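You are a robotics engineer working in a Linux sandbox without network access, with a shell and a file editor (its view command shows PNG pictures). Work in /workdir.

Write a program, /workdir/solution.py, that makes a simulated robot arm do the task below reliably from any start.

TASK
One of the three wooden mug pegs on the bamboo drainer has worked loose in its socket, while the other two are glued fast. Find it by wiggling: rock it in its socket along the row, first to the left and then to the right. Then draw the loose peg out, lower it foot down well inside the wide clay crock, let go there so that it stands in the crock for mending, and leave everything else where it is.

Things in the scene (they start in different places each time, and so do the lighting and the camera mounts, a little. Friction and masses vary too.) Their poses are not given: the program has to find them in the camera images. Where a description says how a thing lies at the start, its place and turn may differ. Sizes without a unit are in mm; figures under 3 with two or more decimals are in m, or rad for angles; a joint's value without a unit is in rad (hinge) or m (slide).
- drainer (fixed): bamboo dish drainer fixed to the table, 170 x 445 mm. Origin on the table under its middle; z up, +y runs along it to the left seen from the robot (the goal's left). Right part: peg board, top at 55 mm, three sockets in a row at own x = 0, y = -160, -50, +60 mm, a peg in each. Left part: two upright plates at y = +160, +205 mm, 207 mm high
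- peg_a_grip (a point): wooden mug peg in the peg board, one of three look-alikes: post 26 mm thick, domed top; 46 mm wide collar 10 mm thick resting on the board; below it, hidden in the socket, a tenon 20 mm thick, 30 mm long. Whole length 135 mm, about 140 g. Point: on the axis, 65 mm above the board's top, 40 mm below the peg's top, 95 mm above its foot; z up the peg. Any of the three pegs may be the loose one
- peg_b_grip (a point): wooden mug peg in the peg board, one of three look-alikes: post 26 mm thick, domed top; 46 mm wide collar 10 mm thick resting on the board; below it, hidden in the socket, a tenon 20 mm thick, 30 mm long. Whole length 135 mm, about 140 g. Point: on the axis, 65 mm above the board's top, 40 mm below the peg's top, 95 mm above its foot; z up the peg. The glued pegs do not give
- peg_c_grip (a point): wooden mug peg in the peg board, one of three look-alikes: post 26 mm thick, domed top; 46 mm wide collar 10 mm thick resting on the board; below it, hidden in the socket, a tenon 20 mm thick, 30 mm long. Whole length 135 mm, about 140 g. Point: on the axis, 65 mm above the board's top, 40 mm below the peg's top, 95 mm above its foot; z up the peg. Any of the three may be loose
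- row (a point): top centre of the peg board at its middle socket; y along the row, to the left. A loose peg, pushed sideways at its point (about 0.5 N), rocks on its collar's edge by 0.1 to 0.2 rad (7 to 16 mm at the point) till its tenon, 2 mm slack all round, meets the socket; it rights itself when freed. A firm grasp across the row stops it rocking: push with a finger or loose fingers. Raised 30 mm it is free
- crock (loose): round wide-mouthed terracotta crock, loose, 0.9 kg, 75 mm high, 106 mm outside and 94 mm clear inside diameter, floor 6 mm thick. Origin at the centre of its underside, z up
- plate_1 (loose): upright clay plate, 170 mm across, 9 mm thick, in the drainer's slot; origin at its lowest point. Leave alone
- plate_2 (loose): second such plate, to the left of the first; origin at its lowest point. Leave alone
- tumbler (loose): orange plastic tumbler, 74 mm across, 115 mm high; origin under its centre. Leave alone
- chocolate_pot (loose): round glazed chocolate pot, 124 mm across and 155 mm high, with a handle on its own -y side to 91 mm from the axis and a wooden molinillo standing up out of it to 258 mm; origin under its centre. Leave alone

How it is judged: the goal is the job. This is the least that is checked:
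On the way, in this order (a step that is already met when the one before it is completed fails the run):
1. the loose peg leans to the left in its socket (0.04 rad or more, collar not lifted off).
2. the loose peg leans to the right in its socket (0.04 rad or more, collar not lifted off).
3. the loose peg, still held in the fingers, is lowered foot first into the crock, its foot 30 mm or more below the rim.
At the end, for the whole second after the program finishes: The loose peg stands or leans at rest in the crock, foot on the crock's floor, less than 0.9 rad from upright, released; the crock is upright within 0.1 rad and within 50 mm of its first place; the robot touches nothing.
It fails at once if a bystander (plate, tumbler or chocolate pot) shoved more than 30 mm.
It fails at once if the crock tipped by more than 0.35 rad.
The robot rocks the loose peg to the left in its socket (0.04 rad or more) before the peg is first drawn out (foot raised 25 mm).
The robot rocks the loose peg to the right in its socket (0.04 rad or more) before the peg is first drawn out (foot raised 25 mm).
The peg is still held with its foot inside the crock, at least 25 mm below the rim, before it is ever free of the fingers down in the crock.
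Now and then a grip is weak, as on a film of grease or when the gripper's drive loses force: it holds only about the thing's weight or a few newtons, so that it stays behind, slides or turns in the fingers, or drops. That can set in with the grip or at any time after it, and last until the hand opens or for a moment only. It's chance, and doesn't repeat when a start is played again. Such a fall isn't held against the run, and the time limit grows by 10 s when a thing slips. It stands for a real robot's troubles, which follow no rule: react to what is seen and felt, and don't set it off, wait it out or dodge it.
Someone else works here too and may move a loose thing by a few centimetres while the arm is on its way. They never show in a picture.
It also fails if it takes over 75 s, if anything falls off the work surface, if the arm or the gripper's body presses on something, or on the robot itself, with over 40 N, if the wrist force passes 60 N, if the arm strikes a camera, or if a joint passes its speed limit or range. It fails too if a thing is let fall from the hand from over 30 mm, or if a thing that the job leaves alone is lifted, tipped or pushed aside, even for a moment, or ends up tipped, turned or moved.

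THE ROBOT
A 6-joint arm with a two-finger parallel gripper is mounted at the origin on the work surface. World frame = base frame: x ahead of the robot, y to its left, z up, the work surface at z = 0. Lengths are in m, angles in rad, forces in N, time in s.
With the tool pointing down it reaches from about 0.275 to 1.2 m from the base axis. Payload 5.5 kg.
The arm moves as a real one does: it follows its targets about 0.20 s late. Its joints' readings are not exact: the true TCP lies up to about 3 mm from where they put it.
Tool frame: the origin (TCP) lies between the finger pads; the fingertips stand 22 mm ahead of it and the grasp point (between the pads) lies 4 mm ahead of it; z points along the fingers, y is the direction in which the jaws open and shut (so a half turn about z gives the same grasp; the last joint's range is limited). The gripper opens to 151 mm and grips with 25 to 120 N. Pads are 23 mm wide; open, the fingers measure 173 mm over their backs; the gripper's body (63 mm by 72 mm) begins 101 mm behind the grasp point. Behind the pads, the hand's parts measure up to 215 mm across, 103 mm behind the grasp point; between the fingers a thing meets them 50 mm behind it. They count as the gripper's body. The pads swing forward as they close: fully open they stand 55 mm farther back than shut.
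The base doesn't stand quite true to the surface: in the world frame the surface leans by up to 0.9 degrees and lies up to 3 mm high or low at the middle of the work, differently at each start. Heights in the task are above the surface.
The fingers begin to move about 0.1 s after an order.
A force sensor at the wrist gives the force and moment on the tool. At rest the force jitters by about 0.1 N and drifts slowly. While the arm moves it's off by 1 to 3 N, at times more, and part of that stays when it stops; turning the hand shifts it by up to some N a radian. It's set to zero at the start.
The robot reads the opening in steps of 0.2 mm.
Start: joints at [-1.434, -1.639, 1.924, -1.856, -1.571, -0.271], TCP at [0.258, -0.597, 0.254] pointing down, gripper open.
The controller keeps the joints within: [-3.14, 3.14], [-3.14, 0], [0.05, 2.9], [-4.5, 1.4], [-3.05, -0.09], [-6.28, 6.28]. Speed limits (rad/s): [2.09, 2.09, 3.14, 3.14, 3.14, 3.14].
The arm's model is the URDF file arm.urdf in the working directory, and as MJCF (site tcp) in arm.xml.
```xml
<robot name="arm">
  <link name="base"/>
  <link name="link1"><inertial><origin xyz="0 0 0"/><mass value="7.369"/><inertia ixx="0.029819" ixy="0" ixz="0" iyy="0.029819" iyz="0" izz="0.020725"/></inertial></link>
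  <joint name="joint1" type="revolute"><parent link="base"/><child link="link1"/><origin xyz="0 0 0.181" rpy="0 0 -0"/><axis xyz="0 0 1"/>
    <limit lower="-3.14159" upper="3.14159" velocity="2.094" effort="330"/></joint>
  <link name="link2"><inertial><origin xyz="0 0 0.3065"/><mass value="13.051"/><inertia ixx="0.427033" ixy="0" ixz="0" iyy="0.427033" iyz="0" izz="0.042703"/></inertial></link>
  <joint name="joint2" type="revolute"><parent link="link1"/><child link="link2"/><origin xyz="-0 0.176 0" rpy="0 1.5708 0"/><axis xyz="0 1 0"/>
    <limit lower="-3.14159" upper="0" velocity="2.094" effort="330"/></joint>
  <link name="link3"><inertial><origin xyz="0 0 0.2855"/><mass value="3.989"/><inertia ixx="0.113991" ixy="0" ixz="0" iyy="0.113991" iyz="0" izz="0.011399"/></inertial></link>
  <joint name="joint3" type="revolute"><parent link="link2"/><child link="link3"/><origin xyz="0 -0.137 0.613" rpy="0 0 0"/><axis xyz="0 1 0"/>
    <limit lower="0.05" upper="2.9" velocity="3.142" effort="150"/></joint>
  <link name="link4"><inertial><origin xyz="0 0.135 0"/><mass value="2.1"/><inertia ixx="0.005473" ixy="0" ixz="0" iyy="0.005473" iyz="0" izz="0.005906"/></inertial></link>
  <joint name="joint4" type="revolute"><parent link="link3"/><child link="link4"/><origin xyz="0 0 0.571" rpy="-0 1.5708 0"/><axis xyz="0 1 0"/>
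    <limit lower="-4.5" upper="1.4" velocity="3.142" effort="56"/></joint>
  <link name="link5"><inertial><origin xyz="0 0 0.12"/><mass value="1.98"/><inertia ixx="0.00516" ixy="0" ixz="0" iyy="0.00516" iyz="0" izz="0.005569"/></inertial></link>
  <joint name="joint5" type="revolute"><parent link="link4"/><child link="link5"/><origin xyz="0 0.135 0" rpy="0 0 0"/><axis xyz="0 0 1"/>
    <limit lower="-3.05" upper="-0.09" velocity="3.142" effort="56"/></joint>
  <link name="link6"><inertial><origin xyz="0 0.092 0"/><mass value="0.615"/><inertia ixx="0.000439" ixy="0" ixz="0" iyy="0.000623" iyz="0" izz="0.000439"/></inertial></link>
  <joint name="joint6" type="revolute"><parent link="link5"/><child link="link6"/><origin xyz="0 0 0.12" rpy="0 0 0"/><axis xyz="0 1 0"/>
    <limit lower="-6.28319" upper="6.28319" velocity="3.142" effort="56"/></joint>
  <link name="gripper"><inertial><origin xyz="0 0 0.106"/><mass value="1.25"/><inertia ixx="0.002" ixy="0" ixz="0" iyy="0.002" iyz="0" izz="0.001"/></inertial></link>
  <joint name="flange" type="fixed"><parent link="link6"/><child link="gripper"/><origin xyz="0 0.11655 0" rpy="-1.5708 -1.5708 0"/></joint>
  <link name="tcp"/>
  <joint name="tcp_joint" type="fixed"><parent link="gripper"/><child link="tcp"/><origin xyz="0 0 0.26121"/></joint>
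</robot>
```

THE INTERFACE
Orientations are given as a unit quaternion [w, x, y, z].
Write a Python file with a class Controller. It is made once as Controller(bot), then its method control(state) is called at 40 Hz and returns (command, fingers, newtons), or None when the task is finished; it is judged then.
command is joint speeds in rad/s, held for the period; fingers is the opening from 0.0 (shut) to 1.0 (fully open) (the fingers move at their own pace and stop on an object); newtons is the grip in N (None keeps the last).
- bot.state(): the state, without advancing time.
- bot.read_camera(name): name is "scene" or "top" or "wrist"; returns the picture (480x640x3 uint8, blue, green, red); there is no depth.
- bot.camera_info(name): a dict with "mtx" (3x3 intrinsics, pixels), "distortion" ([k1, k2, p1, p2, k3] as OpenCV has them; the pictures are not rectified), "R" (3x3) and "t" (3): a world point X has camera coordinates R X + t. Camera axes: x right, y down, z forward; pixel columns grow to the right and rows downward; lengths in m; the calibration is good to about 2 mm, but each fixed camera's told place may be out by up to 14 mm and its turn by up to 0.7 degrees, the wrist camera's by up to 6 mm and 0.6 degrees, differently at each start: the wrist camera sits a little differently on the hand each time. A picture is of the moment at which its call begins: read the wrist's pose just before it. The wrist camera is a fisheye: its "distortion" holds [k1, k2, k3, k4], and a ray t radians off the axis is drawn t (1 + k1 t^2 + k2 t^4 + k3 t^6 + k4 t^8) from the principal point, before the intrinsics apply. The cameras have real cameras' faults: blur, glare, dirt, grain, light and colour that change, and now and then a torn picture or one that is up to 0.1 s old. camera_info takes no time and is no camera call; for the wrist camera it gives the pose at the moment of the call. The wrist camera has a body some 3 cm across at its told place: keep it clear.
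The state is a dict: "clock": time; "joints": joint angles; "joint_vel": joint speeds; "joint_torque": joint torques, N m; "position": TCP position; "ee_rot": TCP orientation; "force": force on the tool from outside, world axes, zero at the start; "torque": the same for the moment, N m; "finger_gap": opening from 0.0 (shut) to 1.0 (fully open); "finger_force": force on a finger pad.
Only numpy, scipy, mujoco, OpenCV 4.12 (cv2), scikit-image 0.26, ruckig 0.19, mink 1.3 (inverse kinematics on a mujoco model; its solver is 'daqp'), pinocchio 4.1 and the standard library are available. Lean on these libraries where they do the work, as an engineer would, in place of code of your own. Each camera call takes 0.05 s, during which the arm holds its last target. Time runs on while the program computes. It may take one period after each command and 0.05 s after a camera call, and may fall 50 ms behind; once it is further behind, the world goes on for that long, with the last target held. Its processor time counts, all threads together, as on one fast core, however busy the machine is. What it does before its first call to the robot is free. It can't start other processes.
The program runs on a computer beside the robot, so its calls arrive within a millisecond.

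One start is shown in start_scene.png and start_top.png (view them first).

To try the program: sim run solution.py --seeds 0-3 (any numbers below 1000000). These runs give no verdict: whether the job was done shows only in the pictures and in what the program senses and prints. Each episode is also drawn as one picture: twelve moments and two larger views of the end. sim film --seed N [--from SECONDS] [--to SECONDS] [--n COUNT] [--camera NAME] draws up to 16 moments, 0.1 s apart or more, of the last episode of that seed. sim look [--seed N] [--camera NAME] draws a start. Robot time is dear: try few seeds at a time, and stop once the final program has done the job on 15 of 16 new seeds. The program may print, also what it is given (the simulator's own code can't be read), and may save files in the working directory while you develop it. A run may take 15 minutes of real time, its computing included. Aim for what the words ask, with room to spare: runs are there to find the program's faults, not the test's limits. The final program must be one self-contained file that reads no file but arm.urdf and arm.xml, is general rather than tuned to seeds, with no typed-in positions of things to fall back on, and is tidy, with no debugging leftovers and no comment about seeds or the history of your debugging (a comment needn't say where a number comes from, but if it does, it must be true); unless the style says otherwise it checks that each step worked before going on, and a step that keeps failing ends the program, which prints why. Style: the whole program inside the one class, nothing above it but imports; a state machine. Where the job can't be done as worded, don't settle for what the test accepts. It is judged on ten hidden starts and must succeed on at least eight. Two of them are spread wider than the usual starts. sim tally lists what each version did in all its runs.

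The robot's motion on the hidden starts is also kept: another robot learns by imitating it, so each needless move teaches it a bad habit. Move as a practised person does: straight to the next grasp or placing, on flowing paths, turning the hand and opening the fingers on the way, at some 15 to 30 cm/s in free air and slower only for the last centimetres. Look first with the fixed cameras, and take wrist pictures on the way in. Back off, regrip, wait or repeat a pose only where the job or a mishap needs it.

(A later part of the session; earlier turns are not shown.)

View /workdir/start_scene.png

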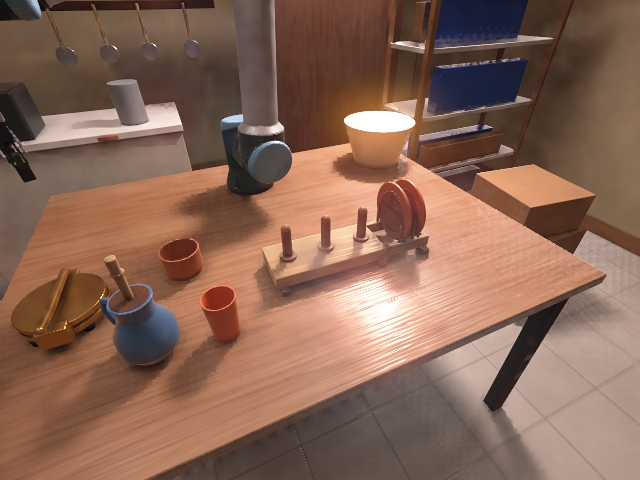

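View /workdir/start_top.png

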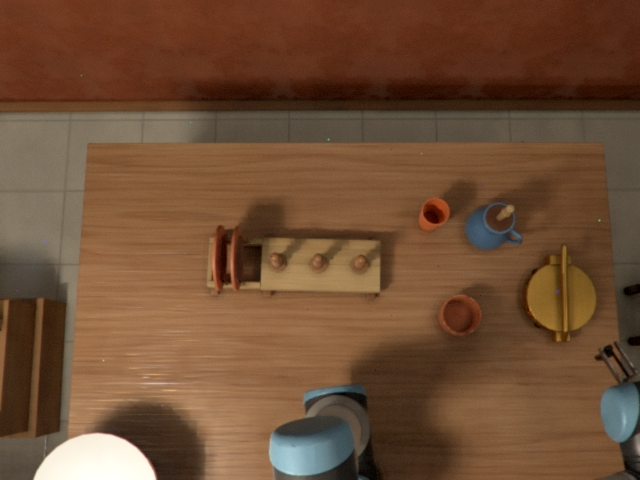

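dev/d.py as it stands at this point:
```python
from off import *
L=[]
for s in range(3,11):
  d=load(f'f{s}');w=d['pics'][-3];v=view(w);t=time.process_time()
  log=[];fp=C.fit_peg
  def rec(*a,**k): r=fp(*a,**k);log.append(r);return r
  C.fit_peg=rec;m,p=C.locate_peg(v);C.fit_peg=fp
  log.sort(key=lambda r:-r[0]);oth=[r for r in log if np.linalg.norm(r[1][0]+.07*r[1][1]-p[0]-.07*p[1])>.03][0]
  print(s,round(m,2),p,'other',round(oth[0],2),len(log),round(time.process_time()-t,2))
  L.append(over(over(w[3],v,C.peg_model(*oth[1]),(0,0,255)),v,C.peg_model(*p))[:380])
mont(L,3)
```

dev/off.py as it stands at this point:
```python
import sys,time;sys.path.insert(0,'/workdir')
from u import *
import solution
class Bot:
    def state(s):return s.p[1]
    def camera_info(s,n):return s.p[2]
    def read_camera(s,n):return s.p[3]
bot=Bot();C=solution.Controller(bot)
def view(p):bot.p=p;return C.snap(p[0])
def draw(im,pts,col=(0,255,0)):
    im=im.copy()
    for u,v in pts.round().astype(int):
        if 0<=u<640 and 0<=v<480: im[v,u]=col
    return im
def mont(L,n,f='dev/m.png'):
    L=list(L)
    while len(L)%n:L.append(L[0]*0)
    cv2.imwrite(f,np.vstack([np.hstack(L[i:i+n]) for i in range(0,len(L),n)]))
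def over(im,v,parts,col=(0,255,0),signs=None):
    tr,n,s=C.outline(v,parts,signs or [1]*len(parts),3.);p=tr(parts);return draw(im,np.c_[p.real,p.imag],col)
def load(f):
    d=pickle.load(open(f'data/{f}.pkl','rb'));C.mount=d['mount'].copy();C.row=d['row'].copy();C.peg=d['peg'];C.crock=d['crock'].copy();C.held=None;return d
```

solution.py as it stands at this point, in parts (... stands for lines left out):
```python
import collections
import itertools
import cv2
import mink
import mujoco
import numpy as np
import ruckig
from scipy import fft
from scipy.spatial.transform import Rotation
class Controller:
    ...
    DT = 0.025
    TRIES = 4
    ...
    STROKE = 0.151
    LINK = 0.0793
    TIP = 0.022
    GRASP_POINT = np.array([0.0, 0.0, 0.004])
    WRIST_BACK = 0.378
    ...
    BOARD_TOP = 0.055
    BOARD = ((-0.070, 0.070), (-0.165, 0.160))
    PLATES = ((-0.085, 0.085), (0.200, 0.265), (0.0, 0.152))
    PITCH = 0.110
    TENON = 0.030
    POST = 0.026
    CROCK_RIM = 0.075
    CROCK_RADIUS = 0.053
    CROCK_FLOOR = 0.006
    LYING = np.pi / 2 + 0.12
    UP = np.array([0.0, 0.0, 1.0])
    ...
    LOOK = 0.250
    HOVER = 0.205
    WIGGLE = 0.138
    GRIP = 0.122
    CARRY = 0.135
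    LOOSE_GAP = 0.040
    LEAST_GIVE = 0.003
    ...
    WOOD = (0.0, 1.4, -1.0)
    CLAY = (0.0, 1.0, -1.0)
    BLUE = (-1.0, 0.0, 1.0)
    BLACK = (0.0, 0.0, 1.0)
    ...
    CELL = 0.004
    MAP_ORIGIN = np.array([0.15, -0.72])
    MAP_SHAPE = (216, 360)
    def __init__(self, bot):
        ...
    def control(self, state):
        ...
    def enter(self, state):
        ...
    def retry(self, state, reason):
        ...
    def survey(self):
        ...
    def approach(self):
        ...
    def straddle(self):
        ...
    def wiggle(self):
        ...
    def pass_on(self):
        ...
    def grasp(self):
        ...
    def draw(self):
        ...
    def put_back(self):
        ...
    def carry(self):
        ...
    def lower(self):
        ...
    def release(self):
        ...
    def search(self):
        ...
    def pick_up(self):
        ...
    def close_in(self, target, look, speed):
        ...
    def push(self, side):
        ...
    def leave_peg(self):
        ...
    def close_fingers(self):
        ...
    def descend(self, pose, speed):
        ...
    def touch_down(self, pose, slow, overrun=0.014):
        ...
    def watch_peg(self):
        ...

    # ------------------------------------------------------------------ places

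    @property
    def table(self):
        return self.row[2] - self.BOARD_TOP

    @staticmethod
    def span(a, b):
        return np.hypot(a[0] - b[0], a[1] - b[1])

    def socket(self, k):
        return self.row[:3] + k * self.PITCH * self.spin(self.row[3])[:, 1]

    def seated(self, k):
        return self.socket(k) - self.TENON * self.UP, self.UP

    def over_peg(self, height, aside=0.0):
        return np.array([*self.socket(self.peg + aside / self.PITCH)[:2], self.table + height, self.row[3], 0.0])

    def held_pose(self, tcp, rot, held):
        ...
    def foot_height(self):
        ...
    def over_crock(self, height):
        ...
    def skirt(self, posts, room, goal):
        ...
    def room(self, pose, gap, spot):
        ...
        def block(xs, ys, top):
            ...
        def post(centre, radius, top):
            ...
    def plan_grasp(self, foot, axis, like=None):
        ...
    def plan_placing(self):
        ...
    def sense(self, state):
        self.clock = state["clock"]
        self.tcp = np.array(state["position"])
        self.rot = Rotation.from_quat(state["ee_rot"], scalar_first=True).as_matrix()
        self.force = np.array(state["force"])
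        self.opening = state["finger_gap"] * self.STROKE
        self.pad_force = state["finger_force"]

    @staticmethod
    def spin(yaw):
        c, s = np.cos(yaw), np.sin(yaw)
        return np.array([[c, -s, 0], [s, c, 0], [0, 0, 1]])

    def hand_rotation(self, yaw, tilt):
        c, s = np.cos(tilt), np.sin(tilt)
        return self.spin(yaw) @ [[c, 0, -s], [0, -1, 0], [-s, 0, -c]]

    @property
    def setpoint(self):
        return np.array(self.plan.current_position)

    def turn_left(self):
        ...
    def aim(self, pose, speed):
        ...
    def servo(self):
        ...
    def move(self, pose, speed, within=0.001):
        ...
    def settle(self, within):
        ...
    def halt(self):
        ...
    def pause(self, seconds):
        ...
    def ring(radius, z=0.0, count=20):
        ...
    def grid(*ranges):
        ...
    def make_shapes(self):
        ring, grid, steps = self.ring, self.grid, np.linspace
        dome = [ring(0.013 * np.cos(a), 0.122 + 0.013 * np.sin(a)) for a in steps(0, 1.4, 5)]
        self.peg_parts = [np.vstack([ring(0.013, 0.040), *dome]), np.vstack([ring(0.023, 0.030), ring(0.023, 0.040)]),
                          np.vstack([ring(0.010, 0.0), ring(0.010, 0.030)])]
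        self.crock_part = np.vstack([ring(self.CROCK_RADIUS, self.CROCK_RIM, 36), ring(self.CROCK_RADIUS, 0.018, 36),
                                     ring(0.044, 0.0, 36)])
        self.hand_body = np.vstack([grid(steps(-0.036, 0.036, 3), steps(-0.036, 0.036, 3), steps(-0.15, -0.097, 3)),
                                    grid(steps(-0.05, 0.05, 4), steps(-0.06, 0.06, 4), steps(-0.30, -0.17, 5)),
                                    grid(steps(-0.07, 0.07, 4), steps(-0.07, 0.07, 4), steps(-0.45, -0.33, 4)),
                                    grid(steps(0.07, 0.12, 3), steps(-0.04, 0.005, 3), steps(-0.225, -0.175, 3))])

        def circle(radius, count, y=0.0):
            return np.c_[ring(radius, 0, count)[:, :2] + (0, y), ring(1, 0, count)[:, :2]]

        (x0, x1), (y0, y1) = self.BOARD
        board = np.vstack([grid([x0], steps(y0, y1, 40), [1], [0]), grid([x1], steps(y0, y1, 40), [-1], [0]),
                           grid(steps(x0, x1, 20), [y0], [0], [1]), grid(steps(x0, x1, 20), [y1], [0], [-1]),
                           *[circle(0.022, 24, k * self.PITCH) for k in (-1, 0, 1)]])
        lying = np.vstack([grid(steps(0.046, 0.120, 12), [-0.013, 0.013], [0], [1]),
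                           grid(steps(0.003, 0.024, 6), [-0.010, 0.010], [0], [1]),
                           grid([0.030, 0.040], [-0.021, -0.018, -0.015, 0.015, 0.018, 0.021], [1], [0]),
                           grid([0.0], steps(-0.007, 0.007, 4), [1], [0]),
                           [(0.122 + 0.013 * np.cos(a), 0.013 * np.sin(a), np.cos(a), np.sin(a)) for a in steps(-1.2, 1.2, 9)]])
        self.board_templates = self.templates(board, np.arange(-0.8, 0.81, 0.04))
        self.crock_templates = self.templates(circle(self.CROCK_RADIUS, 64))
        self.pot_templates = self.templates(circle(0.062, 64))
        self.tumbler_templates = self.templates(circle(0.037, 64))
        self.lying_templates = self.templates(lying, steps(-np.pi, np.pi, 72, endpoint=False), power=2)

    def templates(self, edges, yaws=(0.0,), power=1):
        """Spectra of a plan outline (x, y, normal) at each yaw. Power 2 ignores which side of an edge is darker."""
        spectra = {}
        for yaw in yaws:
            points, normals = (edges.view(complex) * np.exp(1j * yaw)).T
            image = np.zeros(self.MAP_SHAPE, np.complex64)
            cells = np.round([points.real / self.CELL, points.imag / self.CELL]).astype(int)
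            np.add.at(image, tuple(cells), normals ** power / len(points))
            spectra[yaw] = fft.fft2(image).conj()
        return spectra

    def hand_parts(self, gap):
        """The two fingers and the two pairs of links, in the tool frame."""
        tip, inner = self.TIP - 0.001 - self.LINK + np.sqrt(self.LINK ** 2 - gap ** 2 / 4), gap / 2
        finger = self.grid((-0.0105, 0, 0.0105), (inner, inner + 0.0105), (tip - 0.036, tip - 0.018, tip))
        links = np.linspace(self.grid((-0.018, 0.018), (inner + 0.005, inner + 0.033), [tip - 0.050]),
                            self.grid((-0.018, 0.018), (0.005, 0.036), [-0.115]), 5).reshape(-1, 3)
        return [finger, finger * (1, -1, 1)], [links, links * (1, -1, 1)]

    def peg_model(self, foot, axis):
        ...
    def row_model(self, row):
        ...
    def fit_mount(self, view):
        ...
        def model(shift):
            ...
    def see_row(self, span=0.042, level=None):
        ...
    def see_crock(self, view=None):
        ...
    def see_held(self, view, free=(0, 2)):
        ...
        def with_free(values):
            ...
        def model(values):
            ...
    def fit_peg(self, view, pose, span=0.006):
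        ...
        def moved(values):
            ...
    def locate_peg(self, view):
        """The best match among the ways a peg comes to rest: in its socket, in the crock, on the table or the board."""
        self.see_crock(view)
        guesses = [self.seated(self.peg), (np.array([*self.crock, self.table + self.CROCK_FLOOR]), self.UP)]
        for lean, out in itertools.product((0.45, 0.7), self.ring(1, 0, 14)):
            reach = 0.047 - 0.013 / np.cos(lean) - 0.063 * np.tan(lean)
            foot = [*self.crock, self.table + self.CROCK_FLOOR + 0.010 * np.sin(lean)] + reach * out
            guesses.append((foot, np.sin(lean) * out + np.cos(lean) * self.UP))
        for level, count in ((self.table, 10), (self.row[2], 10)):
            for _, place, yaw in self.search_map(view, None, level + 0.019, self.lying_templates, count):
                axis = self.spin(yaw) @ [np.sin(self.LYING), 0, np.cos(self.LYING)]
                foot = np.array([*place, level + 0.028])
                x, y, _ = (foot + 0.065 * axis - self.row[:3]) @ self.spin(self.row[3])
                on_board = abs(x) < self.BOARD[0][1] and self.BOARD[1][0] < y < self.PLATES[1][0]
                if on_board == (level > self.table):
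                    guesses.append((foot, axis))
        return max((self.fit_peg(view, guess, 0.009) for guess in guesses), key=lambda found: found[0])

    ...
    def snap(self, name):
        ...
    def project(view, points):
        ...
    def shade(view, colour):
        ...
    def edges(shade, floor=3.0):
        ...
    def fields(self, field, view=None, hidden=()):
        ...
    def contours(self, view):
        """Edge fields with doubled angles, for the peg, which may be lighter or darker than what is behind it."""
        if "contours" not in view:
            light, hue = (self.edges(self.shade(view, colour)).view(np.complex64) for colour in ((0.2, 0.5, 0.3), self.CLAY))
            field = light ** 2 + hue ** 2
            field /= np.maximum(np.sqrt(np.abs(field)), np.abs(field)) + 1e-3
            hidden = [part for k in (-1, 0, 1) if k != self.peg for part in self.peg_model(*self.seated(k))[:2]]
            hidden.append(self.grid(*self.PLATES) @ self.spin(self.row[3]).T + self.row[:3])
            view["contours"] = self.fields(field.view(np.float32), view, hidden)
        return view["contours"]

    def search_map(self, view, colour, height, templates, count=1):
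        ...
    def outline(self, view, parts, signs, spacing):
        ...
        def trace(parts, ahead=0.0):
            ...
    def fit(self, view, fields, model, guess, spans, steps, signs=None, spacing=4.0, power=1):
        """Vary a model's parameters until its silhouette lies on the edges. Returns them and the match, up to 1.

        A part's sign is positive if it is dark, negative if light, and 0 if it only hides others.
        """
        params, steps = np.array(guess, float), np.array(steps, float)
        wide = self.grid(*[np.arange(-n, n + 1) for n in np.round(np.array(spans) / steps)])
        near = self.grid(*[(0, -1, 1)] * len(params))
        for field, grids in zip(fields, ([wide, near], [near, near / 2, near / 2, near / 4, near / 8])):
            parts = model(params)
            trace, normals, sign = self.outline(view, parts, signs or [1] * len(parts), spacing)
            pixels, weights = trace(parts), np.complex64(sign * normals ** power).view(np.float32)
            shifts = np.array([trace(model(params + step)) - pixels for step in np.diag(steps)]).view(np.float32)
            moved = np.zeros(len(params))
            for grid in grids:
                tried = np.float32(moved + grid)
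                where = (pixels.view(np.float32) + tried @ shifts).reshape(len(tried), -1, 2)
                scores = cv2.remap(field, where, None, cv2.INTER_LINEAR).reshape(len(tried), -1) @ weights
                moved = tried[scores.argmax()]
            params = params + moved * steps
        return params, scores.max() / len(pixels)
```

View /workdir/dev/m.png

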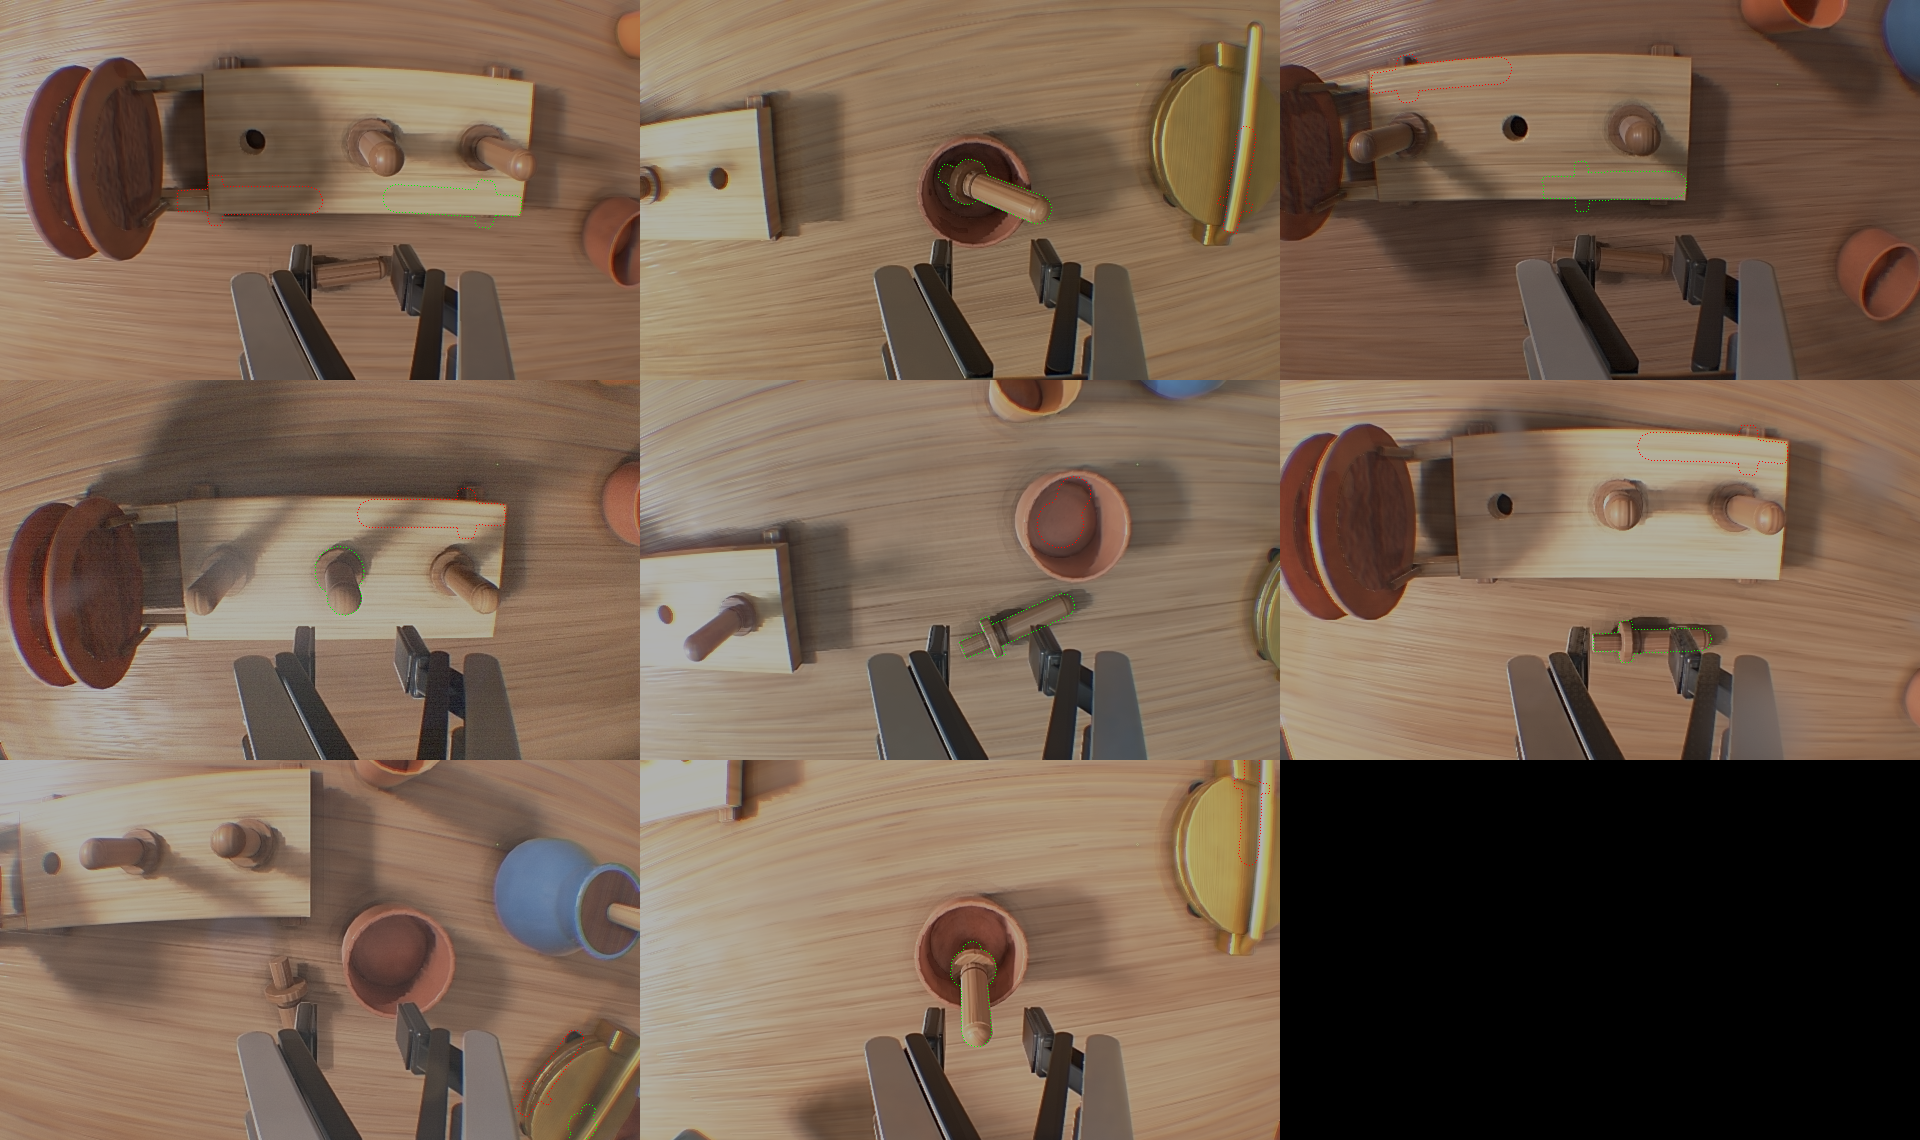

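```bash
cd /workdir; python - <<'E'
s=open('solution.py').read()
s=s.replace('''            np.add.at(image, tuple(cells), normals ** power / len(points))
''','''            np.add.at(image, tuple(cells), self.weigh(normals, power))
''')
s=s.replace('''    def hand_parts(self, gap):''','''    @staticmethod
    def weigh(normals, power):
        """What an outline expects of an edge field. At power 2 it is balanced so that wood grain counts for nothing."""
        expected = normals ** power
        share = 1 - (power - 1) * (expected * expected.mean().conj()).real
        return expected * share / share.sum()

    def hand_parts(self, gap):''')
s=s.replace("np.complex64(sign * normals ** power)","np.complex64(sign * self.weigh(normals, power))").replace("scores.max() / len(pixels)","scores.max()")
s=s.replace('''            hidden.append(self.grid(*self.PLATES) @ self.spin(self.row[3]).T + self.row[:3])
''','''            (x0, x1), (y0, y1) = self.BOARD
            rims = [self.grid([x], (y, y + 0.065), (-0.003, 0)) for x in (x0, x1) for y in np.arange(y0, 0.16, 0.065)]
            rims += [self.grid((x0, x1), [y], (-0.003, 0)) for y in (y0, y1)]
            hidden += [part @ self.spin(self.row[3]).T + self.row[:3] for part in [self.grid(*self.PLATES), *rims]]
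''')
s=s.replace("if on_board == (level > self.table):","if on_board == (level > self.table) and place[1] > self.crock[1] - 0.2:")
open('solution.py','w').write(s)
E
export OMP_NUM_THREADS=1 OPENBLAS_NUM_THREADS=1; python dev/d.py
cat > dev/d2.py <<'E'
from off import *
L=[]
for f in ('r0','r1','r2'):
  d=load(f);W=[p for p in d['pics'] if p[0]=='wrist'][-9:]
  st=W[0][1];C.held=np.array([st['position'][2]-.004-C.row[2]+.03,0,0]);t=time.process_time();C.see_held(view(W[0]),[1]);print(f,C.held,time.process_time()-t)
  for i,w in enumerate(W[1:-1]):
    v=view(w);t=time.process_time();ok=C.see_crock(v);print('   ',C.held,ok,C.crock,round(time.process_time()-t,3))
    if i in(3,5):L.append(over(over(w[3],v,C.peg_model(*C.held_pose(v['tcp'],v['rot'],C.held))),v,[C.crock_part+[*C.crock,C.table]])[60:380,160:560])
  w=W[-1];v=view(w);m,p=C.fit_peg(v,(np.r_[C.crock,C.table+.006],C.UP));print(m,p);L.append(over(w[3],v,C.peg_model(*p))[60:380,160:560])
mont([cv2.resize(l,None,fx=1.5,fy=1.5) for l in L],3,'dev/m2.png')
E
python dev/d2.py
```

View /workdir/dev/m2.png

```text
3 0.39 (array([ 0.5512, -0.2178,  0.021 ]), array([-0.8539, -0.5069, -0.1177])) other 0.36 39 1.12
4 0.76 (array([ 0.4297, -0.2068,  0.0094]), array([-0.244 , -0.6602,  0.7104])) other 0.53 35 0.6
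5 0.35 (array([ 0.3653, -0.3342,  0.0074]), array([0.7035, 0.1086, 0.7024])) other 0.35 40 0.6
6 0.71 (array([0.5046, 0.1698, 0.025 ]), array([0.0075, 0.    , 1.    ])) other 0.22 39 0.62
7 0.53 (array([ 0.4002, -0.135 ,  0.0245]), array([ 0.2898, -0.9496, -0.1195])) other 0.5 40 0.66
8 0.52 (array([0.4418, 0.2481, 0.0205]), array([ 0.0983, -0.988 , -0.1194])) other 0.3 37 0.88
9 0.39 (array([ 0.5714, -0.3069,  0.0038]), array([0.1099, 0.4716, 0.8749])) other 0.31 33 0.96
10 0.73 (array([ 0.3569, -0.2428,  0.0078]), array([-0.3734,  0.0353,  0.927 ])) other 0.45 37 0.5
r0 [0.0913 0.     0.    ] 0.042057977000000024
    [0.0924 0.     0.    ] False [ 0.454  -0.3339] 0.046
    [0.0901 0.     0.035 ] False [ 0.454  -0.3339] 0.04
    [ 0.092  0.    -0.01 ] True [ 0.4575 -0.3369] 0.037
    [0.0901 0.     0.035 ] True [ 0.4545 -0.3354] 0.035
    [0.0901 0.     0.035 ] True [ 0.454  -0.3334] 0.04
    [0.0905 0.     0.03  ] True [ 0.4545 -0.3339] 0.034
    [0.0916 0.     0.    ] True [ 0.454  -0.3344] 0.039
0.85550785 (array([ 0.4538, -0.3327,  0.006 ]), array([ 0.015 , -0.015 ,  0.9998]))
r1 [0.0913 0.0005 0.    ] 0.02040273700000017
    [0.095  0.0005 0.015 ] False [ 0.5795 -0.2757] 0.037
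    [0.0928 0.0005 0.015 ] False [ 0.5795 -0.2757] 0.038
    [0.0932 0.0005 0.015 ] True [ 0.5805 -0.2792] 0.039
    [0.0932 0.0005 0.01  ] True [ 0.58   -0.2777] 0.033
    [0.0935 0.0005 0.005 ] True [ 0.5795 -0.2757] 0.035
    [0.0935 0.0005 0.005 ] True [ 0.5795 -0.2747] 0.037
    [0.0935 0.0005 0.005 ] True [ 0.579  -0.2757] 0.037
0.8229836 (array([ 0.5779, -0.2761,  0.001 ]), array([0.0225, 0.    , 0.9997]))
r2 [ 0.0913 -0.0024  0.    ] 0.025160603999999864
    [ 0.0917 -0.0024 -0.02  ] True [ 0.4601 -0.2188] 0.056
    [ 0.0917 -0.0024 -0.01  ] True [ 0.4611 -0.2177] 0.036
    [ 0.0894 -0.0024 -0.03  ] True [ 0.4581 -0.2198] 0.043
    [ 0.0894 -0.0024 -0.03  ] True [ 0.4571 -0.2198] 0.037
    [ 0.0913 -0.0024 -0.025 ] True [ 0.4571 -0.2182] 0.042
    [ 0.092  -0.0024 -0.02  ] True [ 0.4571 -0.2177] 0.042
    [ 0.0913 -0.0024 -0.02  ] True [ 0.4576 -0.2162] 0.037
0.8197593 (array([ 0.456 , -0.2199, -0.    ]), array([ 0.0075, -0.0075,  0.9999]))
```

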